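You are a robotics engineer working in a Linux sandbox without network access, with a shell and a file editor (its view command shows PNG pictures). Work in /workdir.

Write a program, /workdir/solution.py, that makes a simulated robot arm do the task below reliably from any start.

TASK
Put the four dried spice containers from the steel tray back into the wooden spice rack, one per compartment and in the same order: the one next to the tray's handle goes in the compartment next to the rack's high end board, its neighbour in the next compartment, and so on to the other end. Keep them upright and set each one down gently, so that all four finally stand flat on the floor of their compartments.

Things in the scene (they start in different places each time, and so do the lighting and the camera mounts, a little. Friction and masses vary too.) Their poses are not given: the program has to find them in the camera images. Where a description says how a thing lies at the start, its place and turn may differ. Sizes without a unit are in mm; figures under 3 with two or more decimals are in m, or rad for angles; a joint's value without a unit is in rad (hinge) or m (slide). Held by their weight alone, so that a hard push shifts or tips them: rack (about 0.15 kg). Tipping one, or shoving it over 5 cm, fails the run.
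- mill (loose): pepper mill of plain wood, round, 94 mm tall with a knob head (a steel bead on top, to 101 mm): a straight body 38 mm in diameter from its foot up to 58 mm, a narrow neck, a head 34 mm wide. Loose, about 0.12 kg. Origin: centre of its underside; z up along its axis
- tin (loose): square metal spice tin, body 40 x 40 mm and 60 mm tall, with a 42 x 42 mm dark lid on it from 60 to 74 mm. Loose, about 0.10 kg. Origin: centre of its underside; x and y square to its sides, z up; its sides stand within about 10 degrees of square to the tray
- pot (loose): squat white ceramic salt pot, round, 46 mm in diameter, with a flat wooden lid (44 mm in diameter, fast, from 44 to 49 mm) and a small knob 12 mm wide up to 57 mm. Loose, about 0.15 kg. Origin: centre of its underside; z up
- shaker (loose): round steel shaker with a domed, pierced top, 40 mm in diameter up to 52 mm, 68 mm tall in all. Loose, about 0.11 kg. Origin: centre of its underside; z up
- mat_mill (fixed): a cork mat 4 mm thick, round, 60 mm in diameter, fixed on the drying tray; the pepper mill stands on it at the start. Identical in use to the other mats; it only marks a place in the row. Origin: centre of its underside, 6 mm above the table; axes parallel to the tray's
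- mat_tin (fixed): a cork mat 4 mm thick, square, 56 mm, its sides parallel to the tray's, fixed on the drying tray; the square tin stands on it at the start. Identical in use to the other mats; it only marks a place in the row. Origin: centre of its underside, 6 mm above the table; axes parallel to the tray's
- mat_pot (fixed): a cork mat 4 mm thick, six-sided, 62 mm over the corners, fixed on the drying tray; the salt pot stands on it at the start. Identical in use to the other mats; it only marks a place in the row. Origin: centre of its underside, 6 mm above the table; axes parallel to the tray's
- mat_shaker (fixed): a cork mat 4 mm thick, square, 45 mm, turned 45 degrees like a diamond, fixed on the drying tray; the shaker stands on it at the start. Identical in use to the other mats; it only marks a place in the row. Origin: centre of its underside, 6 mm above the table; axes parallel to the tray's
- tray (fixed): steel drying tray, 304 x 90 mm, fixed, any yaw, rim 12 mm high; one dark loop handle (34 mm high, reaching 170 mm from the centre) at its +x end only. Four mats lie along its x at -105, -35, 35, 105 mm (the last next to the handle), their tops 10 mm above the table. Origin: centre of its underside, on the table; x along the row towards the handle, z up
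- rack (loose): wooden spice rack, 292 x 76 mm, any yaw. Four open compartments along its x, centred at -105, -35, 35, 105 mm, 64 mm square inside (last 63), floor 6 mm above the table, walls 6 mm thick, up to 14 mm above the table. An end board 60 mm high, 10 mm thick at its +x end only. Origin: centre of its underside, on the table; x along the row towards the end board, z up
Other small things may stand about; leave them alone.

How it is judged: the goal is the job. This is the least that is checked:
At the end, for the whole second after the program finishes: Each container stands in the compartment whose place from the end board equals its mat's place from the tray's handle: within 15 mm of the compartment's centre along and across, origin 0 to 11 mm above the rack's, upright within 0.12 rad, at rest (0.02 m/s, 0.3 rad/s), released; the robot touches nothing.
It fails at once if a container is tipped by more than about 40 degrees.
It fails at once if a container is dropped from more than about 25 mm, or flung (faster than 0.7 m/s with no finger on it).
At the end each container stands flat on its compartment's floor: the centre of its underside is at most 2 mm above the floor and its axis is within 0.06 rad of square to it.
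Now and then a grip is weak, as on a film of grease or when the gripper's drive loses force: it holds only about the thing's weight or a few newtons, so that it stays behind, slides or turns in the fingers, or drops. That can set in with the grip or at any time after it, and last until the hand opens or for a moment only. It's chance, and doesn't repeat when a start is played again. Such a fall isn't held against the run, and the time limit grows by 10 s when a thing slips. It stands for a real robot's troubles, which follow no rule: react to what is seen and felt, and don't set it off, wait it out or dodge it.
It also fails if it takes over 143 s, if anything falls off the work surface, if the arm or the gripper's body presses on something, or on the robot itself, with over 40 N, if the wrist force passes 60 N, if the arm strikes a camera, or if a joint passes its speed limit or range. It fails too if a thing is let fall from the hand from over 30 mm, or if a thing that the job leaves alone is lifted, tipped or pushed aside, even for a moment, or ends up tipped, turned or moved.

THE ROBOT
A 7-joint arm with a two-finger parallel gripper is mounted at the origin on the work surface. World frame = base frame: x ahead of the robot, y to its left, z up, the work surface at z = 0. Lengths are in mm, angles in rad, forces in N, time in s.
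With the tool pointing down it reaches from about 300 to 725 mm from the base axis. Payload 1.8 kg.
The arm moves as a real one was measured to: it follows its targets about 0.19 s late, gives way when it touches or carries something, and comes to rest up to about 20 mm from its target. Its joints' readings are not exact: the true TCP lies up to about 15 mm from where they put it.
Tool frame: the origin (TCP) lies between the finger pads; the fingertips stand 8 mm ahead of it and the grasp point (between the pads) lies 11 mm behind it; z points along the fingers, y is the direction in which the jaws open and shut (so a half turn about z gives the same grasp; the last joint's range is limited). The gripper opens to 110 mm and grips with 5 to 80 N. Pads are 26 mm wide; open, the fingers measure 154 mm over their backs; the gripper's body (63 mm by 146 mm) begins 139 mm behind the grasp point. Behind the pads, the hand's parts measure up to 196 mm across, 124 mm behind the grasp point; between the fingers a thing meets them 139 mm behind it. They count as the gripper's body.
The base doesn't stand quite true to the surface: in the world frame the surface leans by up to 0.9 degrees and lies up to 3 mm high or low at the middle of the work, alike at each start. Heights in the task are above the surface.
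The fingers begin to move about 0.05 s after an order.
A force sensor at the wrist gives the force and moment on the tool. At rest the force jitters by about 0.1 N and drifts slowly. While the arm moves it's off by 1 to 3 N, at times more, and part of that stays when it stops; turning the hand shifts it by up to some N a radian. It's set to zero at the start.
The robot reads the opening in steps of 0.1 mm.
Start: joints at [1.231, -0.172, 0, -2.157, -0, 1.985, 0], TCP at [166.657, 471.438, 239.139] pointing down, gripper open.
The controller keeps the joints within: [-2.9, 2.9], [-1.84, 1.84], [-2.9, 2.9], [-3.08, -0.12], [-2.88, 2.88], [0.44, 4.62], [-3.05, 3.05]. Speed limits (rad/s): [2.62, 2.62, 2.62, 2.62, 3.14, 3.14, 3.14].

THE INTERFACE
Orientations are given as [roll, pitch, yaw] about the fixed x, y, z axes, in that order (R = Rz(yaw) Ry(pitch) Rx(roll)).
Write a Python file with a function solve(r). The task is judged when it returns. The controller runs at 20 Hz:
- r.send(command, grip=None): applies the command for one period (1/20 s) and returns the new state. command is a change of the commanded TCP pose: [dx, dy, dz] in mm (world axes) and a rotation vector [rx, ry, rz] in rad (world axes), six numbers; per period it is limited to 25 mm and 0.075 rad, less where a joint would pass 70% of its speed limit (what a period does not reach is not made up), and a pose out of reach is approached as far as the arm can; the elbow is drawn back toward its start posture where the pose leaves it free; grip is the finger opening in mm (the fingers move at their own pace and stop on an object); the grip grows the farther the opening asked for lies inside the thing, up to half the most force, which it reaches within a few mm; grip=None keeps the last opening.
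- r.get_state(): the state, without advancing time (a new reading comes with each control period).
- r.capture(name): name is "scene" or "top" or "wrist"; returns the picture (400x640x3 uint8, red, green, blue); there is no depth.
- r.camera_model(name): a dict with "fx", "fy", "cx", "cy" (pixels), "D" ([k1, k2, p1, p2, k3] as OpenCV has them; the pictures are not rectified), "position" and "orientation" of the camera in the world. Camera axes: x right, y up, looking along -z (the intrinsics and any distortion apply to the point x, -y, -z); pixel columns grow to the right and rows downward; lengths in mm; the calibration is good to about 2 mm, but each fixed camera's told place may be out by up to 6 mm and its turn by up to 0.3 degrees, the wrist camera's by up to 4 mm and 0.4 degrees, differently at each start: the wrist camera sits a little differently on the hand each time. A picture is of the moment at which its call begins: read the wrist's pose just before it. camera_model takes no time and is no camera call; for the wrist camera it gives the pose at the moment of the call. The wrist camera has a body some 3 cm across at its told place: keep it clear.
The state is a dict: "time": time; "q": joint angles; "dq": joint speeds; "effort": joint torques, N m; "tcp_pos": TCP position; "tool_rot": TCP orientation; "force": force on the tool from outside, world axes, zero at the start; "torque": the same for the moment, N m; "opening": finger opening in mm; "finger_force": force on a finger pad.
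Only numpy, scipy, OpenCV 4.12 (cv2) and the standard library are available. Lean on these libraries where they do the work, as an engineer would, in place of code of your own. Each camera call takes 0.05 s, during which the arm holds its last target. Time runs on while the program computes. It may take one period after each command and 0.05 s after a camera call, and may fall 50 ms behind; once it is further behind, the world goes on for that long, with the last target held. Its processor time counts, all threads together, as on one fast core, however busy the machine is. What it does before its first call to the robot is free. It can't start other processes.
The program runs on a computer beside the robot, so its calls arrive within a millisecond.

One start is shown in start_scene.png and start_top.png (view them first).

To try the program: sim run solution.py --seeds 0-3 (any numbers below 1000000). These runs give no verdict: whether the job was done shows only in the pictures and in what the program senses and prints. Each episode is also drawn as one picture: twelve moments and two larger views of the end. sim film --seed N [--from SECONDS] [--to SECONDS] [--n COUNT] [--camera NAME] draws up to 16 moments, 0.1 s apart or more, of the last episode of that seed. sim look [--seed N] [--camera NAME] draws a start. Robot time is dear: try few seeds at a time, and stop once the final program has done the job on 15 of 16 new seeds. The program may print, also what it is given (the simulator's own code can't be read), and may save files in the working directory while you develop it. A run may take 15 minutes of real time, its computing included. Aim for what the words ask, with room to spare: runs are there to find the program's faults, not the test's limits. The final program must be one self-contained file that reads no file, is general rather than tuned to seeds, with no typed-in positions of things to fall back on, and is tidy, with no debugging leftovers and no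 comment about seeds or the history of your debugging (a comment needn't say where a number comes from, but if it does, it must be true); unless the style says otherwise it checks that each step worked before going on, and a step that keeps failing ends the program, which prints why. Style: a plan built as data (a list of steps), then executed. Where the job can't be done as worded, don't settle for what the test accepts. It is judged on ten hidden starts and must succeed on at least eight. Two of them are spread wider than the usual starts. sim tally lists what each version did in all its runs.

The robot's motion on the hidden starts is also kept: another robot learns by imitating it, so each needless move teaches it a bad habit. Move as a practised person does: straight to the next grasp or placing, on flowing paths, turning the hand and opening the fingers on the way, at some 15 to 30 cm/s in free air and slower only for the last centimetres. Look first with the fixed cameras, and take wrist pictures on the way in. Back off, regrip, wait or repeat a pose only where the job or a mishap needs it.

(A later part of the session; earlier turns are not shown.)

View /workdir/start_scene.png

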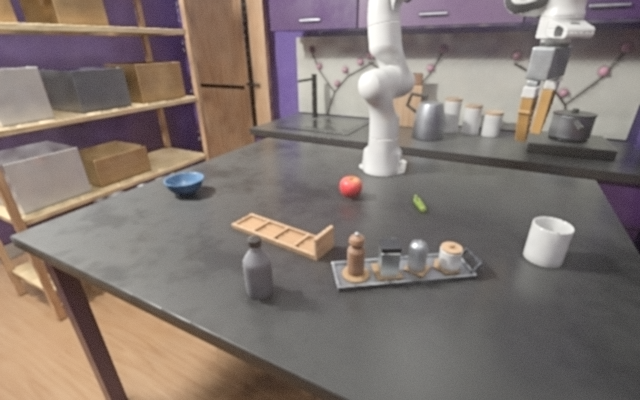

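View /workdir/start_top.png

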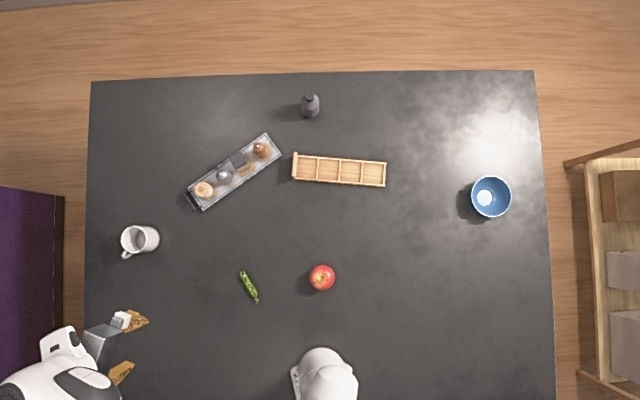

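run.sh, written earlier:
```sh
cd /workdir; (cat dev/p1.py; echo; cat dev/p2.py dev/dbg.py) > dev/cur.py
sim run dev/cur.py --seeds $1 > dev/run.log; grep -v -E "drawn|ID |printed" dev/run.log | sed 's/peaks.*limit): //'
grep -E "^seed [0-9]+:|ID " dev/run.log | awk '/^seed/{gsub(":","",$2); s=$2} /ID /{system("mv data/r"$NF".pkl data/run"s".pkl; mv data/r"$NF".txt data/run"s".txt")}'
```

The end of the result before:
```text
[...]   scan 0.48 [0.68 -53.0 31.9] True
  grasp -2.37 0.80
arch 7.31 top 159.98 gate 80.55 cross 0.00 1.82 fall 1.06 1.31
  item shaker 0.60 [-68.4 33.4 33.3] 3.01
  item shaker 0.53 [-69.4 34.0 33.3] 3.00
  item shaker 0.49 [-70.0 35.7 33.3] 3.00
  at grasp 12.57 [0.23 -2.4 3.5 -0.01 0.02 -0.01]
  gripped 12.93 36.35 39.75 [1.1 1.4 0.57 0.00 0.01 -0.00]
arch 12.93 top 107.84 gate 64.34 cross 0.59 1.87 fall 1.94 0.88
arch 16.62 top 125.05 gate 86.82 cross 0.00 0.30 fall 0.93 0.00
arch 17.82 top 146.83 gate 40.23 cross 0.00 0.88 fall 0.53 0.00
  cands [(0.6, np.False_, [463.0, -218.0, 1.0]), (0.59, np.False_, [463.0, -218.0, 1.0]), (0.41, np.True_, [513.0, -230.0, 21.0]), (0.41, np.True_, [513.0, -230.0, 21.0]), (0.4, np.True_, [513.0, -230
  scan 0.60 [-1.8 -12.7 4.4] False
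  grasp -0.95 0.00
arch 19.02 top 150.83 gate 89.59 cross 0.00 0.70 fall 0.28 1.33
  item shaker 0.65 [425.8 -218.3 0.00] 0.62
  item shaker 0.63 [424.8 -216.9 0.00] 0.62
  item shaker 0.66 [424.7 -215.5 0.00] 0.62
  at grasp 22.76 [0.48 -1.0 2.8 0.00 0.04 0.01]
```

```bash
cd /workdir; python3 dev/weak.py 11 12 6; for n in 11 12 6; do grep -v down data/run$n.txt | grep -B3 "slips in" | cut -c1-100; done; python3 dev/show.py 4 11 13.5; cp pics/a.png pics/b.png; python3 dev/show.py 11 11 14; python3 -c "
import cv2,numpy as np
a=cv2.imread('pics/a.png');b=cv2.imread('pics/b.png');cv2.imwrite('pics/a.png',np.vstack([b[:620],a[:620]]))"; grep drawn dev/run.log
```

View /workdir/pics/a.png

```text
11 t 13.6-17.1 F [ 1.5 39.9 39.9 29.7 40.  40.  40.  40.  40.  40.  40.  40.  40.  40.  40.  40.  40.  40. ] open [40.6 38.  37.2 37.2 37.2 37.2 37.2 37.2 37.2]
11 t 36.2-37.4 F [6.1 3.9 3.2 3.2 3.2 3.2] open [36.5 37.  37. ]
12 t 26.4-27.5 F [ 5.3 13.4 12.  12.  12.  12. ] open [44.5 43.5 43.6]
12 t 28.7-29.8 F [4.4 6.1 4.1 4.1 4.1 4.1] open [44.5 44.5 44.7]
6 t 29.6-32.8 F [ 1.5 40.  40.  40.  40.  40.  40.  40.  19.3 12.8 12.8 12.8 12.8 12.8 12.8] open [40.6 39.6 39.6 39.6 39.3 39.6 39.6 39.6]
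6 t 36.7-37.9 F [ 7.3 33.2 33.1 33.1 33.1 33.1] open [36.5 34.4 34.6]
  hold 0.57 -0.50 30.22 [-1.4 0.12 30.2]
arch 36.32 top 82.68 gate 61.19 cross 0.35 1.10 fall 1.04 0.60
arch 36.42 top 50.08 gate 46.08 cross 0.00 0.30 fall 0.00 0.00
MISHAP 37.47 the mill slips in the fingers
  hold 0.75 0.13 26.81 [1.2 0.22 26.8]
arch 26.54 top 76.96 gate 60.12 cross 0.35 1.72 fall 1.69 0.57
arch 26.64 top 44.36 gate 40.36 cross 0.00 0.30 fall 0.00 0.00
MISHAP 27.64 the pot slips in the fingers
--
  hold 0.76 -0.65 28.03 [-1.0 -0.87 28.0]
arch 28.79 top 76.25 gate 61.34 cross 0.35 1.71 fall 1.70 0.56
arch 28.89 top 43.65 gate 39.65 cross 0.00 0.31 fall 0.00 0.00
MISHAP 29.94 the pot slips in the fingers
  hold 0.59 0.24 30.69 [-0.37 -0.75 30.7]
arch 36.76 top 83.29 gate 65.73 cross 0.35 1.62 fall 1.64 0.62
arch 36.86 top 50.69 gate 46.69 cross 0.00 0.30 fall 0.00 0.00
MISHAP 37.96 the mill slips in the fingers
seed 4 drawn, picture: /workdir/pics/film_111_4.png
seed 6 drawn, picture: /workdir/pics/film_111_6.png
seed 11 drawn, picture: /workdir/pics/film_111_11.png
seed 12 drawn, picture: /workdir/pics/film_111_12.png
```

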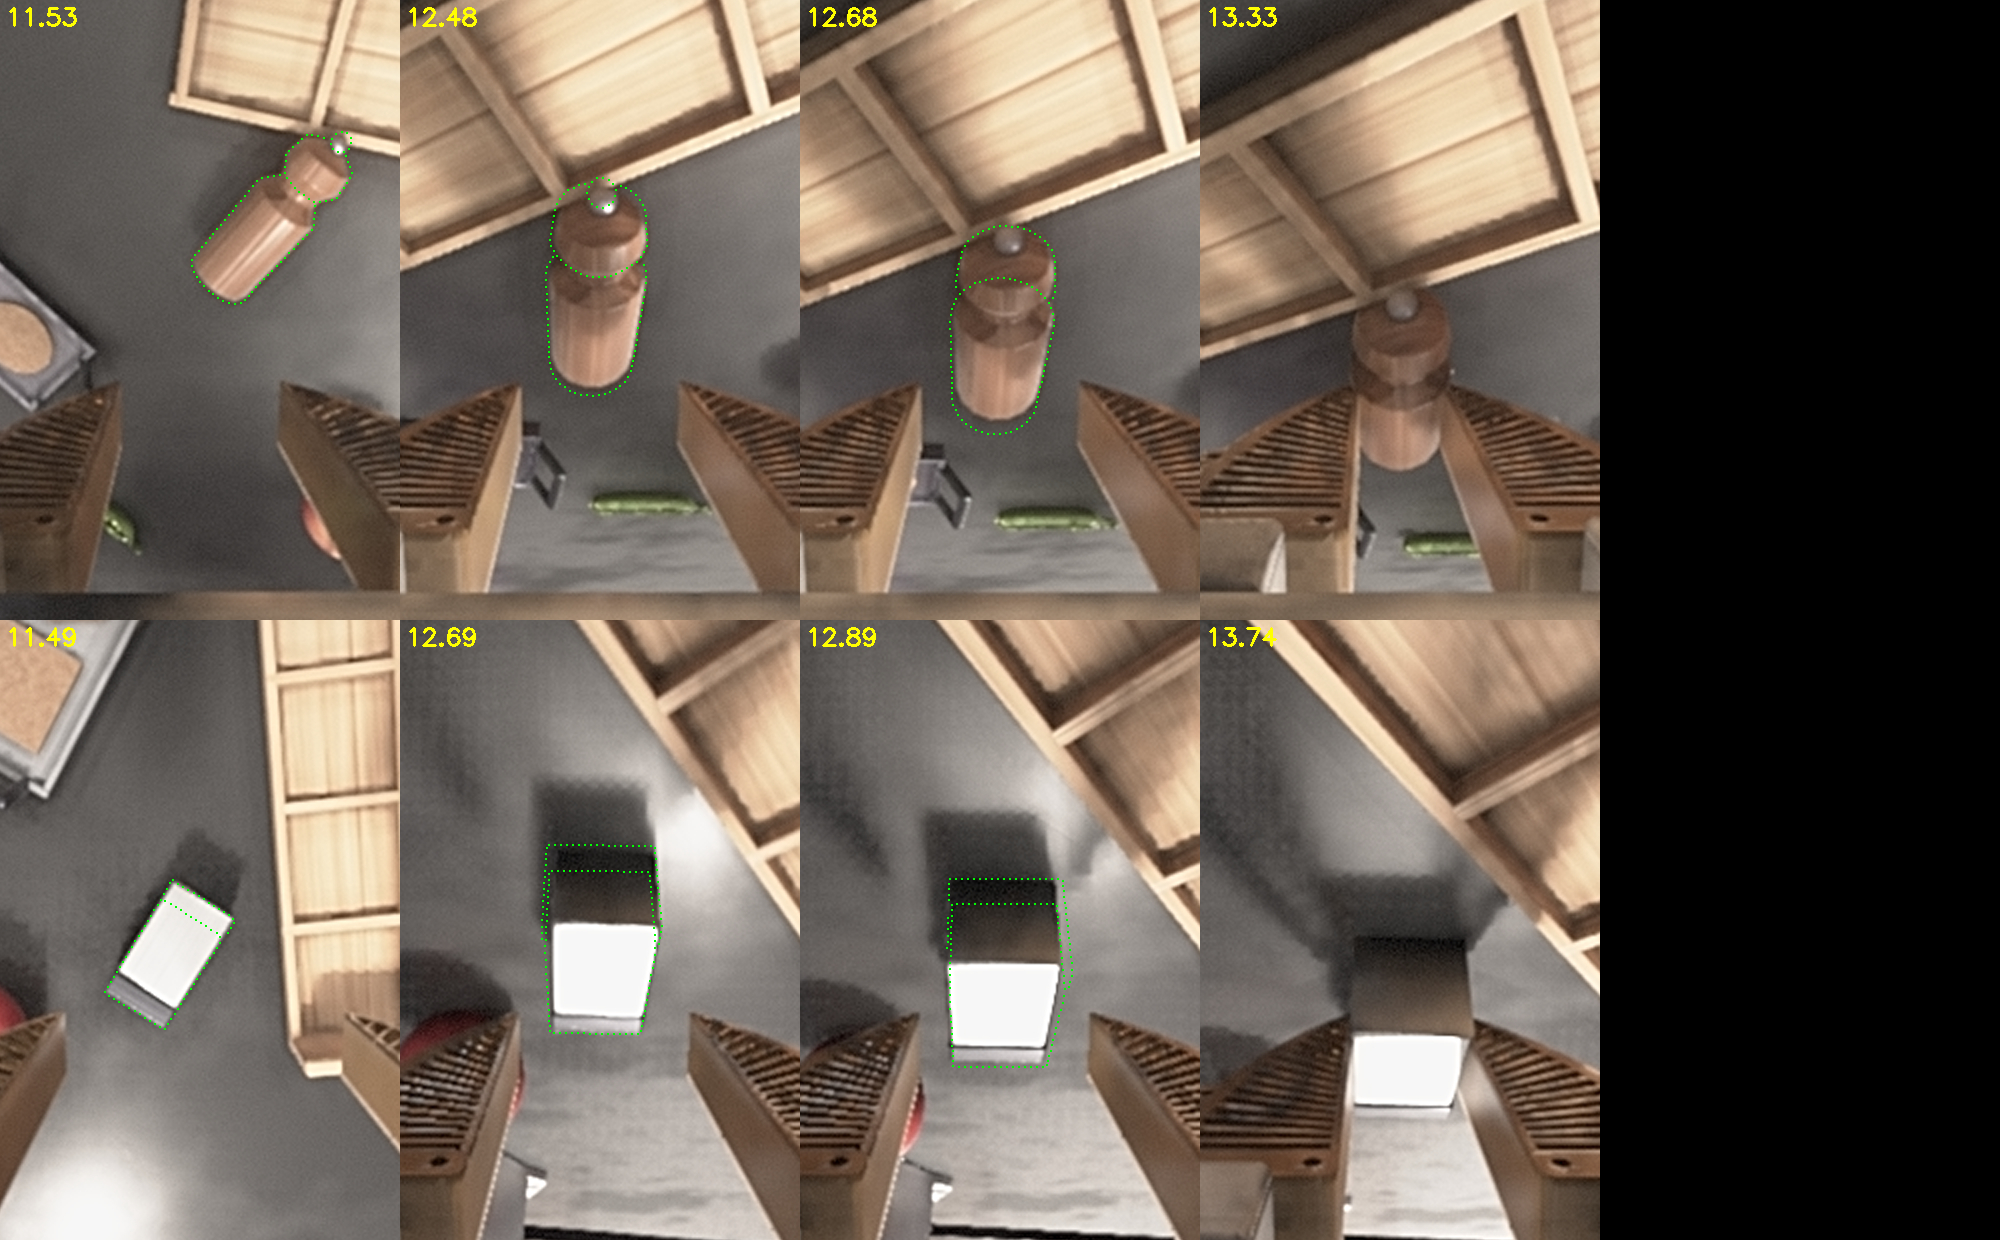

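```bash
cd /workdir; python3 - <<'E'
import sys; sys.path.insert(0,'dev')
from ed import F
f=F('dev/p2.py')
f.cut("    lies, parts = guesses[0].lies","    LOG('fit', parts, pose, view.blocked)\n    return score - 0.5",'''    lies, parts = guesses[0].lies, kind.aspect(guesses[0]).parts
    if lies:  # what it lies on is uncertain, and so are the readings of an arm that leans
        nudges = nudge_grid(reach, 1.5, dz=range(-12, 13, 4), dyaw=(-0.06, 0, 0.06))
        spread = (3, 3, 3, 1e-4, 1e-4, 0.1)
    else:
        nudges = nudge_grid(reach, 1, dyaw=(-0.2, -0.1, 0, 0.1, 0.2) if kind.symmetry and len(guesses) == 1 else (0,))
        spread = (3, 3, 0.1, 1e-4, 1e-4, 0.1 if kind.symmetry else 1e-4)
    _, pose = max((view.search(parts, guess, nudges, view.blocked, 4, 1, reluctance=4e-4) for guess in guesses),
                  key=lambda fit: fit[0])
    score, pose = view.refine(parts, pose, pose, spread, view.blocked, (1.5, 1.5))
''')
f.cut("        fits.sort(key","        DBG('  cands'",'''        likely = []
        for _, pose in sorted(fits, key=lambda fit: -fit[0])[:40]:
            if all(pose.lies != other.lies or np.linalg.norm(pose.p - other.p) > 8 for other in likely):
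                likely.append(pose)
        end_for_end = Pose((0, 0, kind.height), turn((np.pi, 0, 0)))
        fits = []
        for pose in likely[:10] + [pose @ end_for_end for pose in likely[:10] if pose.lies]:
            _, pose = fit_container(view, kind, [pose], 6)
            score, _ = view.search(kind.aspect(pose).parts, pose, nudge_grid(0, 1), 0 * known, 2, 1.2, known)
            fits.append((score - 0.5 * colour_mismatch(view, kind, pose), pose))
''')
f.rep("p.lies, p.p.round().tolist())","bool(p.lies), p.p.round().tolist())")
f.rep("item.slid < -7","item.slid < (-20 if item.hand_lean else -7)")
f.rep("""        deque(self.lower(target, creep_from=np.clip(arm.reference[2] - target()[2], 0, 12)), 0)
""","""        if arm.reference[2] > target()[2] + 10:
            deque(self.lower(target, creep_from=10), 0)
        else:
            arm.reference[2] = target()[2]
""")
f.rep("TRIES = 4","TRIES = 5")
f.rep("missed = not -6.5 < arm.state[\"opening\"] - width < 4","missed = arm.state[\"finger_force\"] < 0.3 or arm.state[\"opening\"] > width + 4")
f.save()
f=F('dev/p1.py')
f.rep("""Aspect(TIN, axis(), axis(10, 30, 50, 67)),""","""Aspect([Part(box((-20.6,), (-20, 20), (60, 73.5)), ANY), Part(box((-20,), (-20, 20), (0, 60)), ANY)] + TIN,
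               axis(), axis(10, 30, 50, 67)),""")
f.save()
E
bash dev/run.sh 4,11,18,21,0,16 "_MODE='drop';_NTH=1;_DIST=100"; for n in 4 11 18 21 0 16; do echo == $n; grep -v -E "down|fix|held|arch" data/run$n.txt | grep -A12 INJECT | cut -c1-220; done; python3 dev/last.py 4 11 18 21 0 16
```

View /workdir/pics/a.png

```text
seed 4: ran (54.22 s, 5.67 s of it while the program computed)
  {'wrist_N': 8.65, 'joint_speed': 0.67}
    the mill has slipped out of the fingers
    the shaker slips in the fingers
    all four containers stand in the rack
seed 11: ran (28.57 s, 8.77 s of it while the program computed)
  {'wrist_N': 4.32, 'joint_speed': 0.46}
    the tin has slipped out of the fingers
    stopped: the hand cannot get at the tin
seed 18: ran (37.9 s, 4.0 s of it while the program computed)
  {'wrist_N': 7.32, 'joint_speed': 0.46}
    the pot has slipped out of the fingers
    all four containers stand in the rack
seed 21: ran (12.6 s, 3.75 s of it while the program computed)
  {'wrist_N': 3.7, 'joint_speed': 0.22}
    the shaker has slipped out of the fingers
    stopped: the hand cannot get at the shaker
seed 0: ran (10.77 s, 2.67 s of it while the program computed)
  {'wrist_N': 4.19, 'joint_speed': 0.39}
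    the pot has slipped out of the fingers
    stopped: the hand cannot get at the pot
seed 16: ran (14.05 s, 2.75 s of it while the program computed)
  {'wrist_N': 2.29, 'joint_speed': 0.21}
    the pot has slipped out of the fingers
    stopped: the wrist camera does not find the rack
6 run
== 4
INJECT 5.52 [449.7 102.8 96.2]
MISHAP 5.77 the mill has slipped out of the fingers
  cands [(0.71, True, [468.0, 37.0, 24.0]), (0.7, True, [467.0, 34.0, 19.0]), (0.7, True, [466.0, 37.0, 31.0]), (0.69, True, [469.0, 36.0, 19.0]), (0.54, True, [524.0, -34.0, 13.0]), (0.53, True, [461.0, 30.0, 21.0]), (0
  scan 0.71 [10.5 -7.0 16.6] True
  grasp -0.93 0.80
  item mill 0.72 [355.9 32.7 9.8] 2.94
  item mill 0.67 [352.5 35.8 8.7] -0.86
  item mill 0.63 [351.3 37.7 7.8] -0.87
  at grasp 13.05 [4.4 2.0 1.1 0.01 0.01 -0.03]
  gripped 13.40 34.94 39.99 [3.9 -0.99 -0.34 0.01 0.01 -0.02]
  cands [(0.71, False, [483.0, -0.0, 7.0]), (0.41, True, [550.0, -102.0, 47.0]), (0.36, True, [610.0, 12.0, 38.0]), (0.3, True, [580.0, 27.0, 42.0]), (0.3, True, [542.0, -115.0, 26.0]), (0.27, True, [542.0, -138.0, 34.0]
  scan 0.71 [5.3 -9.0 -0.15] False
  grasp 1.05 0.00
== 11
INJECT 5.79 [462.9 -5.3 94.3]
MISHAP 6.09 the tin has slipped out of the fingers
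  cands [(0.85, True, [441.0, -76.0, 12.0]), (0.85, True, [441.0, -76.0, 12.0]), (0.82, True, [442.0, -77.0, 13.0]), (0.76, True, [440.0, -73.0, 17.0]), (0.75, True, [379.0, -115.0, 12.0]), (0.75, True, [378.0, -115.0, 1
  scan 0.85 [-13.5 -4.2 8.5] True
  grasp 0.55 -0.40
  item tin 0.88 [336.4 -76.3 8.8] -2.55
  item tin 0.87 [335.7 -72.8 10.1] -2.55
  item tin 0.80 [335.5 -69.4 6.8] -2.53
  at grasp 14.82 [3.8 -4.3 -1.9 0.01 0.00 0.00]
  gripped 15.18 38.14 40.31 [4.5 -0.23 -1.3 0.01 0.00 0.01]
  cands [(0.53, True, [260.0, -34.0, 20.0]), (0.53, True, [261.0, -36.0, 19.0]), (0.51, True, [333.0, -25.0, 21.0]), (0.5, True, [334.0, -16.0, 23.0]), (0.49, True, [269.0, -44.0, 12.0]), (0.49, True, [258.0, -27.0, 17.0
  scan 0.53 [-112.2 53.6 16.9] True
== 18
INJECT 6.68 [461.0 -74.1 153.9]
MISHAP 6.93 the pot has slipped out of the fingers
  cands [(0.8, False, [532.0, 7.0, 2.0]), (0.36, False, [450.0, 81.0, 8.0]), (0.34, False, [428.0, 59.0, 8.0]), (0.34, False, [557.0, 123.0, 8.0]), (0.33, False, [432.0, 45.0, 8.0]), (0.33, False, [545.0, 117.0, 8.0]), (
  scan 0.80 [27.9 19.9 -1.9] False
  grasp -0.52 0.00
  item pot 0.79 [427.7 8.2 0.01] 0.00
  item pot 0.80 [426.4 10.6 0.01] 0.00
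  item pot 0.78 [425.5 11.7 0.02] 0.00
  at grasp 13.30 [2.2 -0.99 1.4 -0.01 0.02 -0.02]
  gripped 13.65 43.01 39.95 [0.64 0.47 -1.7 -0.01 0.02 -0.02]
  hold 0.76 -0.09 25.31 [-1.0 0.33 25.3]
  touched 16.70 -0.28 [-5.4 -2.2]
  item pot 0.64 [-4.7 0.95 4.6] 0.55
== 21
INJECT 6.14 [486.2 -72.2 95.0]
MISHAP 6.44 the shaker has slipped out of the fingers
  cands [(0.59, True, [293.0, -55.0, 18.0]), (0.59, True, [288.0, -53.0, 18.0]), (0.59, True, [317.0, 4.0, 23.0]), (0.59, True, [290.0, -57.0, 27.0]), (0.58, True, [312.0, 9.0, 15.0]), (0.58, True, [289.0, -57.0, 26.0]),
  scan 0.59 [-173.8 84.1 14.9] True
== 0
INJECT 6.25 [602.4 16.7 123.4]
MISHAP 6.50 the pot has slipped out of the fingers
  cands [(0.67, True, [565.0, -10.0, 26.0]), (0.56, True, [556.0, -14.0, 14.0]), (0.49, False, [628.0, 89.0, 14.0]), (0.45, True, [548.0, -17.0, 14.0]), (0.41, True, [568.0, 4.0, 14.0]), (0.34, False, [547.0, -163.0, 9.0
  scan 0.67 [-29.2 27.3 19.9] True
== 16
INJECT 6.34 [534.6 64.7 85.7]
MISHAP 6.54 the pot has slipped out of the fingers
  cands [(0.82, False, [571.0, 135.0, 11.0]), (0.46, False, [639.0, 176.0, 5.0]), (0.44, False, [616.0, 152.0, 5.0]), (0.43, False, [611.0, 198.0, 5.0]), (0.42, False, [508.0, 245.0, 5.0]), (0.41, False, [565.0, 199.0, 1
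  scan 0.82 [14.8 25.2 6.2] False
  grasp -1.05 0.00
  item pot 0.82 [-4.3 0.37 6.0] -2.22
  item pot 0.77 [-2.8 0.22 6.0] -2.22
  item pot 0.76 [-1.9 -0.09 6.0] -2.22
  at grasp 12.30 [-0.21 -1.0 2.9 -0.00 0.02 -0.00]
  gripped 12.65 42.75 39.98 [0.14 0.10 -0.82 -0.00 0.02 -0.00]
  hold 0.74 0.27 26.17 [-0.43 -0.54 26.2]
```

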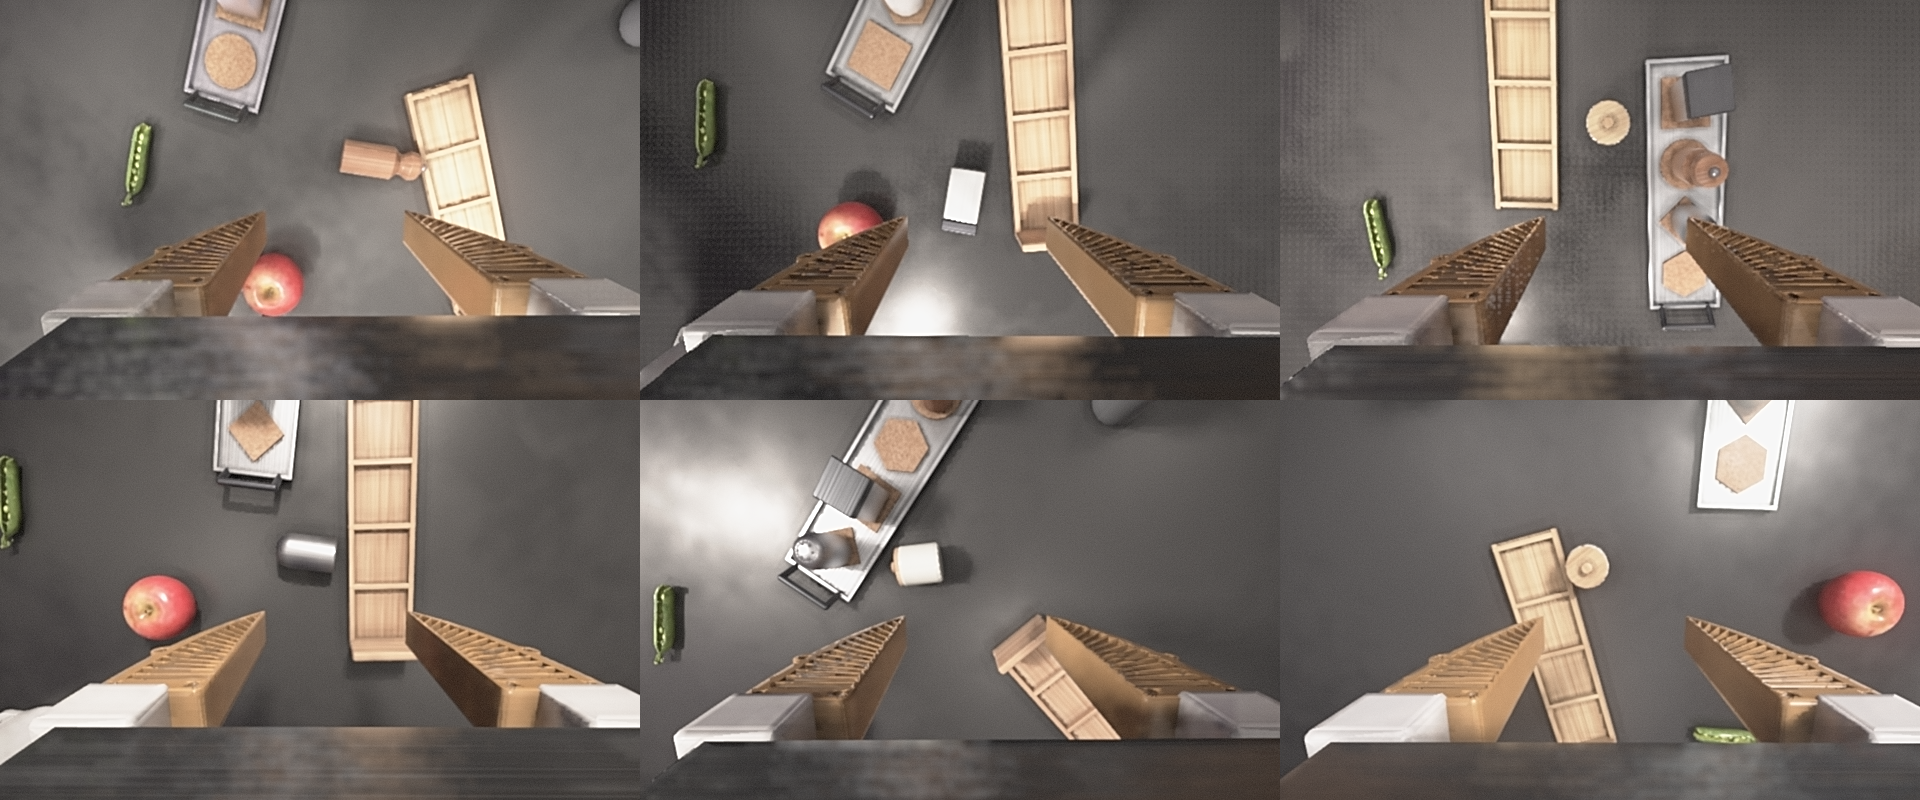

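```bash
cd /workdir; cat dev/p1.py
```

```bash
cd /workdir; sed -n 1,420p dev/p2.py
```

```bash
cd /workdir; sed -n '421,$p' dev/p2.py; cat dev/dbg.py dev/run.sh
```

```text
"""Move the four spice containers from the drying tray into the rack, keeping their order.

The fixed cameras give the layout, from which a list of steps is built and then executed.
Wrist pictures taken on the way in correct each grasp and placing. Units: mm, rad, N, s.
"""
from collections import Counter, deque, namedtuple
from dataclasses import dataclass
from functools import cache, partial
from itertools import permutations, product

import cv2
import numpy as np
from scipy.spatial.distance import cdist
from scipy.spatial.transform import Rotation

cv2.setNumThreads(1)


class Failure(Exception):
    """The job cannot go on; the message says why."""


# ---------------------------------------------------------------- geometry

class Pose:
    """A rigid transform."""

    def __init__(self, p=(0, 0, 0), R=np.eye(3)):
        self.p, self.R = np.array(p, float), R

    def __matmul__(self, other):
        return Pose(self(other.p), self.R @ other.R)

    def __call__(self, points):
        return np.asarray(points) @ self.R.T + self.p

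    def inv(self):
        return Pose(-self.p @ self.R, self.R.T)

    def nudged(self, d):
        """Shifted by d[:3] and turned about its origin by d[3:], both in world axes."""
        return Pose(self.p + d[:3], turn(d[3:]) @ self.R)

    @property
    def yaw(self):
        return np.arctan2(self.R[1, 0], self.R[0, 0])

    @property
    def lies(self):
        return self.R[2, 2] < 0.7


def turn(rotvec):
    return cv2.Rodrigues(np.array(rotvec, float))[0]


def level(x, y, z=0.0, yaw=0.0):
    return Pose((x, y, z), turn((0, 0, yaw)))


def from_euler(position, angles):
    return Pose(position, Rotation.from_euler("xyz", angles).as_matrix())


def wrap(angle, period=2 * np.pi):
    return (angle + period / 2) % period - period / 2


def box(xs, ys, zs):
    return np.array(list(product(xs, ys, zs)), float).reshape(-1, 3)


def lathe(*rings, sides=24):
    """Corners of a solid of revolution, from (radius, height) pairs."""
    a = np.arange(sides) * 2 * np.pi / sides
    return np.vstack([np.c_[r * np.cos(a), r * np.sin(a), np.full(sides, z)] for r, z in rings])


def ball(radius, z):
    return lathe(*[(radius * np.cos(a), z + radius * np.sin(a)) for a in np.linspace(-1.3, 1.3, 7)], sides=12)


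# ---------------------------------------------------------------- shapes

# A shape is a list of convex parts. A part's contrast is how (brightness, wood colour) change
# on crossing its outline inwards; ANY accepts every change, None shows no usable outline.
# A solid part hides those behind it.
Part = namedtuple("Part", "corners contrast solid", defaults=(True,))
ANY, BRIGHT, DARK, WOOD, PALE_WOOD, STEEL = (0, 0), (1, 0), (-1, 0), (0, 1), (0.7, 0.7), (0, -1)

SLOTS = (105, 35, -35, -105)  # along the row, starting at the handle or the end board

RACK_BODY = Part(box((-145, 146), (-38, 38), (0, 14)), PALE_WOOD, False)
END_BOARD = Part(box((136, 146), (-38, 38), (0, 60)), PALE_WOOD)
RACK_FROM_AFAR = [RACK_BODY, END_BOARD] + [Part(box((x - 3, x + 3), (-32, 32), (14,)), BRIGHT, False)
                                           for x in (-140, -70, 0, 70)]
RACK = [RACK_BODY, Part(box((136, 146), (-38, 38), (60,)), PALE_WOOD),
        Part(box((136, 146), (-38, 38), (14, 56)), None), Part(box((-149, -142), (-38, 38), (14,)), None)]
RACK += [Part(box((x - 32, x + 32), (-32, 32), (14,)), DARK, False) for x in SLOTS]
TRAY_RIM = [Part(box((-152, 152), (-45, 45), (12,)), BRIGHT, False),
            Part(box((-148, 148), (-41, 41), (12,)), DARK, False)]



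# How a container looks from above: its parts, points on it that are wood, and points that are not.
Aspect = namedtuple("Aspect", "parts wooden plain")


@dataclass
class Kind:
    standing: Aspect
    lying: Aspect
    mat: np.ndarray
    width: float
    height: float
    grip_height: float  # of the TCP above the underside
    symmetry: float = 0.0  # the turn about its axis after which it looks the same; 0 for any
    square: bool = False

    @property
    def radius(self):
        return self.width * (0.62 if self.square else 0.5)

    @property
    def turns(self):
        return np.linspace(0, self.symmetry, 8, endpoint=False) if self.symmetry else (0,)

    def aspect(self, pose):
        return self.lying if pose.lies else self.standing


def axis(*heights):
    return box((0,), (0,), heights)


BEAD = Part(ball(4.7, 97), STEEL)
TIN = [Part(box((-20.6, 20.6), (-20.6, 20.6), (61, 73)), ANY), Part(box((-20, 20), (-20, 20), (0, 60)), ANY)]
POT_BODY = Part(lathe((22.3, 0), (22.3, 44)), ANY)
SHAKER_BODY = Part(lathe((20, 0), (20, 52), (17, 60), (10, 66), (2, 68)), ANY)
SHAKER_HOLES = [Part(lathe((1.3, 0), sides=6) + centre, DARK) for centre in lathe((7.1, 68), sides=6)]
KINDS = {
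    "mill": Kind(
        Aspect([BEAD, Part(lathe((14.8, 89)), ANY), Part(lathe((16.5, 77)), ANY), Part(lathe((19, 0), (19, 58)), ANY)],
               lathe((11, 91)), lathe((2.5, 100))),
        Aspect([BEAD, Part(lathe((12, 70), (17, 77), (15, 89), (6, 94)), ANY),
                Part(lathe((19, 0), (19, 58), (13, 65)), ANY)], axis(10, 25, 40, 55, 82), axis()),
        mat=lathe((30, 6), (30, 10)), width=38, height=101, grip_height=32),
    "tin": Kind(
        Aspect(TIN, axis(), lathe((8, 74), (17, 74))),
        Aspect([Part(box((-20.6,), (-20, 20), (60, 73.5)), ANY), Part(box((-20,), (-20, 20), (0, 60)), ANY)] + TIN,
               axis(), axis(10, 30, 50, 67)),
        mat=box((-28, 28), (-28, 28), (6, 10)), width=42, height=74, grip_height=30, symmetry=np.pi / 2, square=True),
    "pot": Kind(
        Aspect([Part(lathe((5.4, 57)), ANY), Part(lathe((22, 49)), ANY), POT_BODY], lathe((10, 49), (18, 49)), axis()),
        Aspect([Part(lathe((6, 49), (6, 57)), WOOD), Part(lathe((22, 44), (22, 49)), WOOD), POT_BODY],
               axis(53), axis(8, 16, 24, 32)),
        mat=lathe((31, 6), (31, 10), sides=6), width=46, height=57, grip_height=27),
    "shaker": Kind(
        Aspect([SHAKER_BODY] + SHAKER_HOLES, axis(), lathe((4, 68), (10, 66))),
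        Aspect([SHAKER_BODY], axis(), axis(10, 25, 40, 55)),
        mat=lathe((31.8, 6), (31.8, 10), sides=4), width=40, height=68, grip_height=29, symmetry=np.pi / 3),
}


# ---------------------------------------------------------------- fitting shapes to pictures

Outline = namedtuple("Outline", "points normals contrast")


def woodiness(rgb):
    """0 for grey, blue, red or green things, 1 for wood and cork."""
    r, g, b = np.moveaxis(rgb.astype(np.float32), -1, 0)
    return np.clip((np.minimum(r - b, 2.5 * (g - b)) - 22) / 20, 0, 1)


def sample(image, uv):
    uv = np.atleast_2d(uv).astype(np.float32)
    return cv2.remap(image, uv[..., 0], uv[..., 1], cv2.INTER_LINEAR, borderMode=cv2.BORDER_REPLICATE)


def edge_strength(change, contrast):
    """How well a change of (brightness, wood colour) per pixel agrees with the expected one."""
    signed = change[..., 0] * contrast[..., 0] + change[..., 1] * contrast[..., 1]
    return np.where(contrast.any(-1), signed, np.hypot(change[..., 0], change[..., 1]))


def saturate(strength):
    return strength / (np.abs(strength) + 0.03)


class View:
    """A picture, its camera, and the means to fit shapes to its edges."""

    def __init__(self, image, model, hidden=()):
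        self.image = image
        camera = from_euler(model["position"], model["orientation"])
        self.camera = Pose(camera.p, camera.R * [1, -1, -1])
        self.focal = np.array([model["fx"], model["fy"]])
        self.centre = np.array([model["cx"], model["cy"]])
        self.k1 = model["D"][0]
        mix = np.array([[1, 1, 1], [4.5, 0, -4.5]], np.float32) / 600
        self.channels = cv2.GaussianBlur(cv2.transform(image.astype(np.float32), mix), (0, 0), 0.8)
        self.blocked = self.mask(hidden)

    def project(self, points):
        c = (points - self.camera.p) @ self.camera.R
        x = np.clip(c[..., :2] / np.maximum(c[..., 2:], 10), -1.9, 1.9)
        return x * (1 + self.k1 * (x * x).sum(-1, keepdims=True)) * self.focal + self.centre

    def mask(self, solids, onto=None, margin=3):
        """The pixels covered by convex solids, widened by a margin."""
        mask = np.zeros(self.image.shape[:2], np.uint8) if onto is None else onto.copy()
        for corners in solids:
            hull = cv2.convexHull(np.rint(self.project(corners)).astype(np.int32))
            cv2.fillConvexPoly(mask, hull, 1)
            if margin:
                cv2.polylines(mask, [hull], True, 1, 2 * margin)
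        return mask

    def plan_view(self, pose, half_x, half_y, cell):
        """The picture resampled on the x-y plane of a pose, and that plane's grid."""
        x, y = np.meshgrid(np.arange(-half_x, half_x + 0.1, cell), np.arange(-half_y, half_y + 0.1, cell))
        grid = pose(np.dstack([x, y, 0 * x]))
        return sample(self.image, self.project(grid)), grid

    def outline(self, parts, pose, blocked, spacing):
        """Visible points along the parts' outlines, in the shape's frame, with inward image normals."""
        found = []
        size = np.array(self.image.shape[1::-1])
        for part in sorted(parts, key=lambda q: (not q.solid, -pose(q.corners.mean(0))[2])):
            if part.contrast is None:
                blocked = self.mask([pose(part.corners)], blocked, margin=1)
                continue
            uv = self.project(pose(part.corners))
            ring = cv2.convexHull(uv.astype(np.float32), returnPoints=False)[:, 0]
            ring = np.r_[ring, ring[0]]
            sides = np.diff(uv[ring], axis=0)
            lengths = np.hypot(*sides.T) + 1e-6
            ends = np.cumsum(lengths)
            count = max(6, round(ends[-1] / spacing))
            along = (np.arange(count) + 0.5) * ends[-1] / count
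            i = np.searchsorted(ends, along)
            back = ((ends[i] - along) / lengths[i])[:, None]
            points = part.corners[ring[i]] * back + part.corners[ring[i + 1]] * (1 - back)
            normals = sides[i, ::-1] * [-1, 1] / lengths[i, None]
            pixels = np.rint(self.project(pose(points))).astype(int)
            seen = ((pixels > 3) & (pixels < size - 4)).all(1)
            seen[seen] = blocked[pixels[seen, 1], pixels[seen, 0]] == 0
            found.append((points[seen], normals[seen], np.tile(part.contrast, (seen.sum(), 1))))
            if part.solid:
                blocked = self.mask([pose(part.corners)], blocked, margin=1)
        return Outline(*map(np.concatenate, zip(*found)))

    def _pixel_rates(self, points, origin):
        """Pixels of world points, and their rates of change with a nudge about the origin."""
        uv = self.project(points)
        moves = [np.broadcast_to(e, points.shape) for e in np.eye(3)]
        moves += [np.cross(e, points - origin) for e in np.eye(3)]
        return uv, (self.project(points + 1e-3 * np.array(moves)) - uv) * 1e3

    def search(self, parts, pose, nudges, blocked, spacing=6, blur=1.5, known=None, reluctance=0.0):
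        """The nudge of the pose that lays the outline best on edges not already known: (score, pose)."""
        line = self.outline(parts, pose, blocked, spacing)
        if len(line.points) < 10:
            return 0.0, pose
        uv, rates = self._pixel_rates(pose(line.points), pose.p)
        at = (uv.ravel() + nudges @ rates.reshape(6, -1)).reshape(len(nudges), -1, 2).astype(np.float32)
        across = (blur * line.normals).astype(np.float32)
        change = (sample(self.channels, at + across) - sample(self.channels, at - across)) / (2 * blur)
        scores = saturate(edge_strength(change, line.contrast.astype(np.float32)))
        if known is not None:
            scores = np.where(sample(known, at), 0.15, scores)
        scores = scores.mean(1) - reluctance * np.square(nudges[:, :2]).sum(1)
        return scores.max(), pose.nudged(nudges[scores.argmax()])

    def refine(self, parts, pose, prior, spread, blocked, ranges=(4, 3, 2), spacing=3):
        """Pull the outline onto the nearest edges, within a spread about a prior: (score, pose)."""
        line = self.outline(parts, pose, blocked, spacing)
        if len(line.points) < 15:
            return 0.0, pose
        rows = np.arange(len(line.points))
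        stiffness = np.diag(1 / np.square(spread))
        for reach in ranges:
            uv, rates = self._pixel_rates(pose(line.points), pose.p)
            steps = np.arange(-reach - 0.5, reach + 0.6, 0.25)
            profile = sample(self.channels, uv[:, None] + steps[:, None] * line.normals[:, None])
            strength = edge_strength(profile[:, 4:] - profile[:, :-4], line.contrast[:, None])
            steps = steps[2:-2]
            strength = cv2.blur(strength.astype(np.float32), (5, 1))
            best = (strength * np.exp(-0.5 * (steps / reach) ** 2)).argmax(1)
            gap, trust = steps[best], saturate(np.maximum(strength[rows, best], 0)) ** 2
            slope = (rates * line.normals).sum(-1).T
            pull = stiffness @ np.r_[prior.p - pose.p, cv2.Rodrigues(prior.R @ pose.R.T)[0].ravel()]
            d = np.zeros(6)
            for _ in range(4):
                weighted = slope.T * (trust / (1 + ((gap - slope @ d) / (0.35 * reach)) ** 2))
                d = np.linalg.solve(weighted @ slope + stiffness, weighted @ gap + pull)
            pose = pose.nudged(d)
        return float(np.mean(np.sqrt(trust) * (np.abs(gap - slope @ d) < 1))), pose


def nudge_grid(reach, step, dz=(0,), dyaw=(0,)):
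    xy = np.arange(-reach, reach + 1e-6, step)
    return np.array(list(product(xy, xy, dz, [0], [0], dyaw)), float)


# ---------------------------------------------------------------- the first look

CELL = 3.0  # about one pixel of the top camera
PLAN_CENTRE, PLAN_HALF = (500, 0, 12), 570  # the plan view covers what the arm reaches ahead of it
ON_TABLE = (20, 20, 0.01, 1e-4, 1e-4, 0.1)


def strip_mean(image, length, width):
    return cv2.blur(image, (int(length / CELL) | 1, int(width / CELL) | 1))


def shifted(image, dx, dy):
    return np.roll(image, (-round(dy / CELL), -round(dx / CELL)), (0, 1))


def best_placement(layers, grid, score):
    """Turn the plan view through half a circle; the (score, pose) at which score() peaks."""
    n = layers.shape[0]
    best = (-np.inf, None)
    for degrees in range(0, 180, 3):
        warp = cv2.getRotationMatrix2D(((n - 1) / 2, (n - 1) / 2), degrees, 1)
        _, value, _, where = cv2.minMaxLoc(score(cv2.warpAffine(layers, warp, (n, n))))
        if value > best[0]:
            xy = grid[0, 0, :2] + CELL * cv2.invertAffineTransform(warp) @ [*where, 1]
            best = (value, level(*xy, yaw=np.radians(degrees)))
    return best


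def within(grid, pose, half_x, half_y):
    local = pose.inv()(grid)
    return (np.abs(local[..., 0]) < half_x) & (np.abs(local[..., 1]) < half_y)


def both_ways(pose):
    return pose, pose @ level(0, 0, yaw=np.pi)


def board_evidence(view, rack):
    """Wooden pixels less other pixels, where the end board would stand out from the rack's body."""
    board = view.mask([rack(box((137, 145), (-34, 34), (0, 54)))], margin=0)
    body = view.mask([rack(RACK_BODY.corners)], margin=1)
    return float((2 * woodiness(view.image[board > body]) - 1).sum())


def find_rack(top, scene, wood, grid):
    score, rough = best_placement(wood, grid, lambda w: 2 * strip_mean(w, 292, 76) - strip_mean(w, 330, 110))
    if score < 0.8:
        raise Failure("no rack in the top picture")
    options = []
    for guess in both_ways(rough):
        _, pose = top.search(RACK_FROM_AFAR, guess, nudge_grid(30, 2.5, dyaw=(-0.025, 0, 0.025)), top.blocked, spacing=3)
        fit, pose = top.refine(RACK_FROM_AFAR, pose, guess, ON_TABLE, top.blocked)
        _, aside = scene.search([RACK_BODY, END_BOARD], pose, nudge_grid(12, 3, dz=range(-12, 13, 3)), scene.blocked)
        _, aside = scene.refine([RACK_BODY, END_BOARD], aside, pose, (8, 8, 8, 0.01, 0.01, 0.02), scene.blocked)
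        options.append((fit + (board_evidence(top, pose) + board_evidence(scene, aside)) / 1000, pose))
    DBG('rack', round(abs(options[0][0]-options[1][0]),2))
    return max(options, key=lambda option: option[0])[1]


def tray_score(layers):
    grey, free, wood = cv2.split(layers)
    edge = (np.minimum(np.abs(cv2.Sobel(grey, -1, 0, 1)), 0.8)
            - np.minimum(np.abs(cv2.Sobel(grey, -1, 1, 0)), 0.8)) * free
    sides, ends = strip_mean(edge, 300, 9), strip_mean(-edge, 9, 84)
    return (np.minimum(shifted(sides, 0, 45), shifted(sides, 0, -45))
            + 0.25 * (shifted(ends, 152, 0) + shifted(ends, -152, 0)) + strip_mean(wood * free, 264, 54))


def handle_evidence(view, tray):
    """How much detail shows where the handle would be, just beyond the tray's +x end."""
    patch = np.log(view.plan_view(tray @ level(167, 0, 28), 8, 34, 1)[0].mean(2) + 20)
    return np.abs(np.diff(patch, axis=0)).mean() + np.abs(np.diff(patch, axis=1)).mean()


def find_tray(top, grey, wood, free, grid):
    score, rough = best_placement(cv2.merge([grey, free.astype(np.float32), wood]), grid, tray_score)
    if score < 0.7:
        raise Failure("no tray in the top picture")
    _, pose = top.refine(TRAY_RIM[:1], rough, rough, ON_TABLE, top.blocked, ranges=(3, 2, 2))
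    DBG('tray', score, [round(float(handle_evidence(top, p)*10),2) for p in both_ways(pose)])
    return max(both_ways(pose), key=lambda p: handle_evidence(top, p))


def find_order(top, tray):
    """The containers' names, starting at the handle, told apart by the colours of their tops."""
    tops = [top.plan_view(tray @ level(x, 0, 68), 12, 12, 2)[0] for x in SLOTS]
    by_colour = sorted(range(4), key=lambda i: woodiness(tops[i]).mean())
    tin, shaker = sorted(by_colour[:2], key=lambda i: np.percentile(tops[i][..., 2], 92))
    mill, pot = sorted(by_colour[2:], key=lambda i: np.median(tops[i][..., 1]))
    DBG('order', [round(float(woodiness(tops[i]).mean()),2) for i in by_colour], [int(np.percentile(tops[i][..., 2], 92)) for i in (tin,shaker)], [int(np.median(tops[i][..., 1])) for i in (mill,pot)])
    names = {tin: "tin", shaker: "shaker", mill: "mill", pot: "pot"}
    return [names[i] for i in range(4)]


def find_clutter(picture, grey, free, grid):
    """Spots of the table taken by other things: coloured or sharp-edged, but not mere shadows of the job's."""
    smooth = cv2.GaussianBlur(picture.astype(np.float32), (0, 0), 1.2)
    coloured = np.ptp(smooth, axis=2) > 0.3 * smooth.max(2) + 8
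    sharp = np.hypot(cv2.Sobel(grey, -1, 1, 0), cv2.Sobel(grey, -1, 0, 1)) > 0.5
    light = cv2.morphologyEx(grey, cv2.MORPH_TOPHAT, np.ones((21, 21), np.uint8)) > 0.2
    beyond_shadows = cv2.distanceTransform(free.astype(np.uint8), cv2.DIST_L2, 3) * CELL > 50
    taken = (coloured | sharp & (light | beyond_shadows)) & free
    taken = cv2.blur(taken.astype(np.float32), (5, 5)) > 0.2
    return grid[::3, ::3, :2][taken[::3, ::3]]


def survey(top, scene):
    """Rack pose, tray pose, the order of the containers, and the spots taken by other things."""
    picture, grid = top.plan_view(Pose(PLAN_CENTRE), PLAN_HALF, PLAN_HALF, CELL)
    free = (np.hypot(grid[..., 0], grid[..., 1]) < 900) & (grid[..., 0] > 150)
    wood = (woodiness(picture) * free).astype(np.float32)
    grey = np.log(cv2.GaussianBlur(picture.astype(np.float32).mean(2), (0, 0), 0.7) + 20)
    rack = find_rack(top, scene, wood, grid)
    free &= ~within(grid, rack, 160, 48)
    tray = find_tray(top, grey, wood, free, grid)
    free &= ~(within(grid, tray, 165, 58) | within(grid, tray @ level(165, 0), 28, 55)
              | within(grid, rack @ level(141, 0), 40, 68))
    return rack, tray, find_order(top, tray), find_clutter(picture, grey, free, grid)
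```

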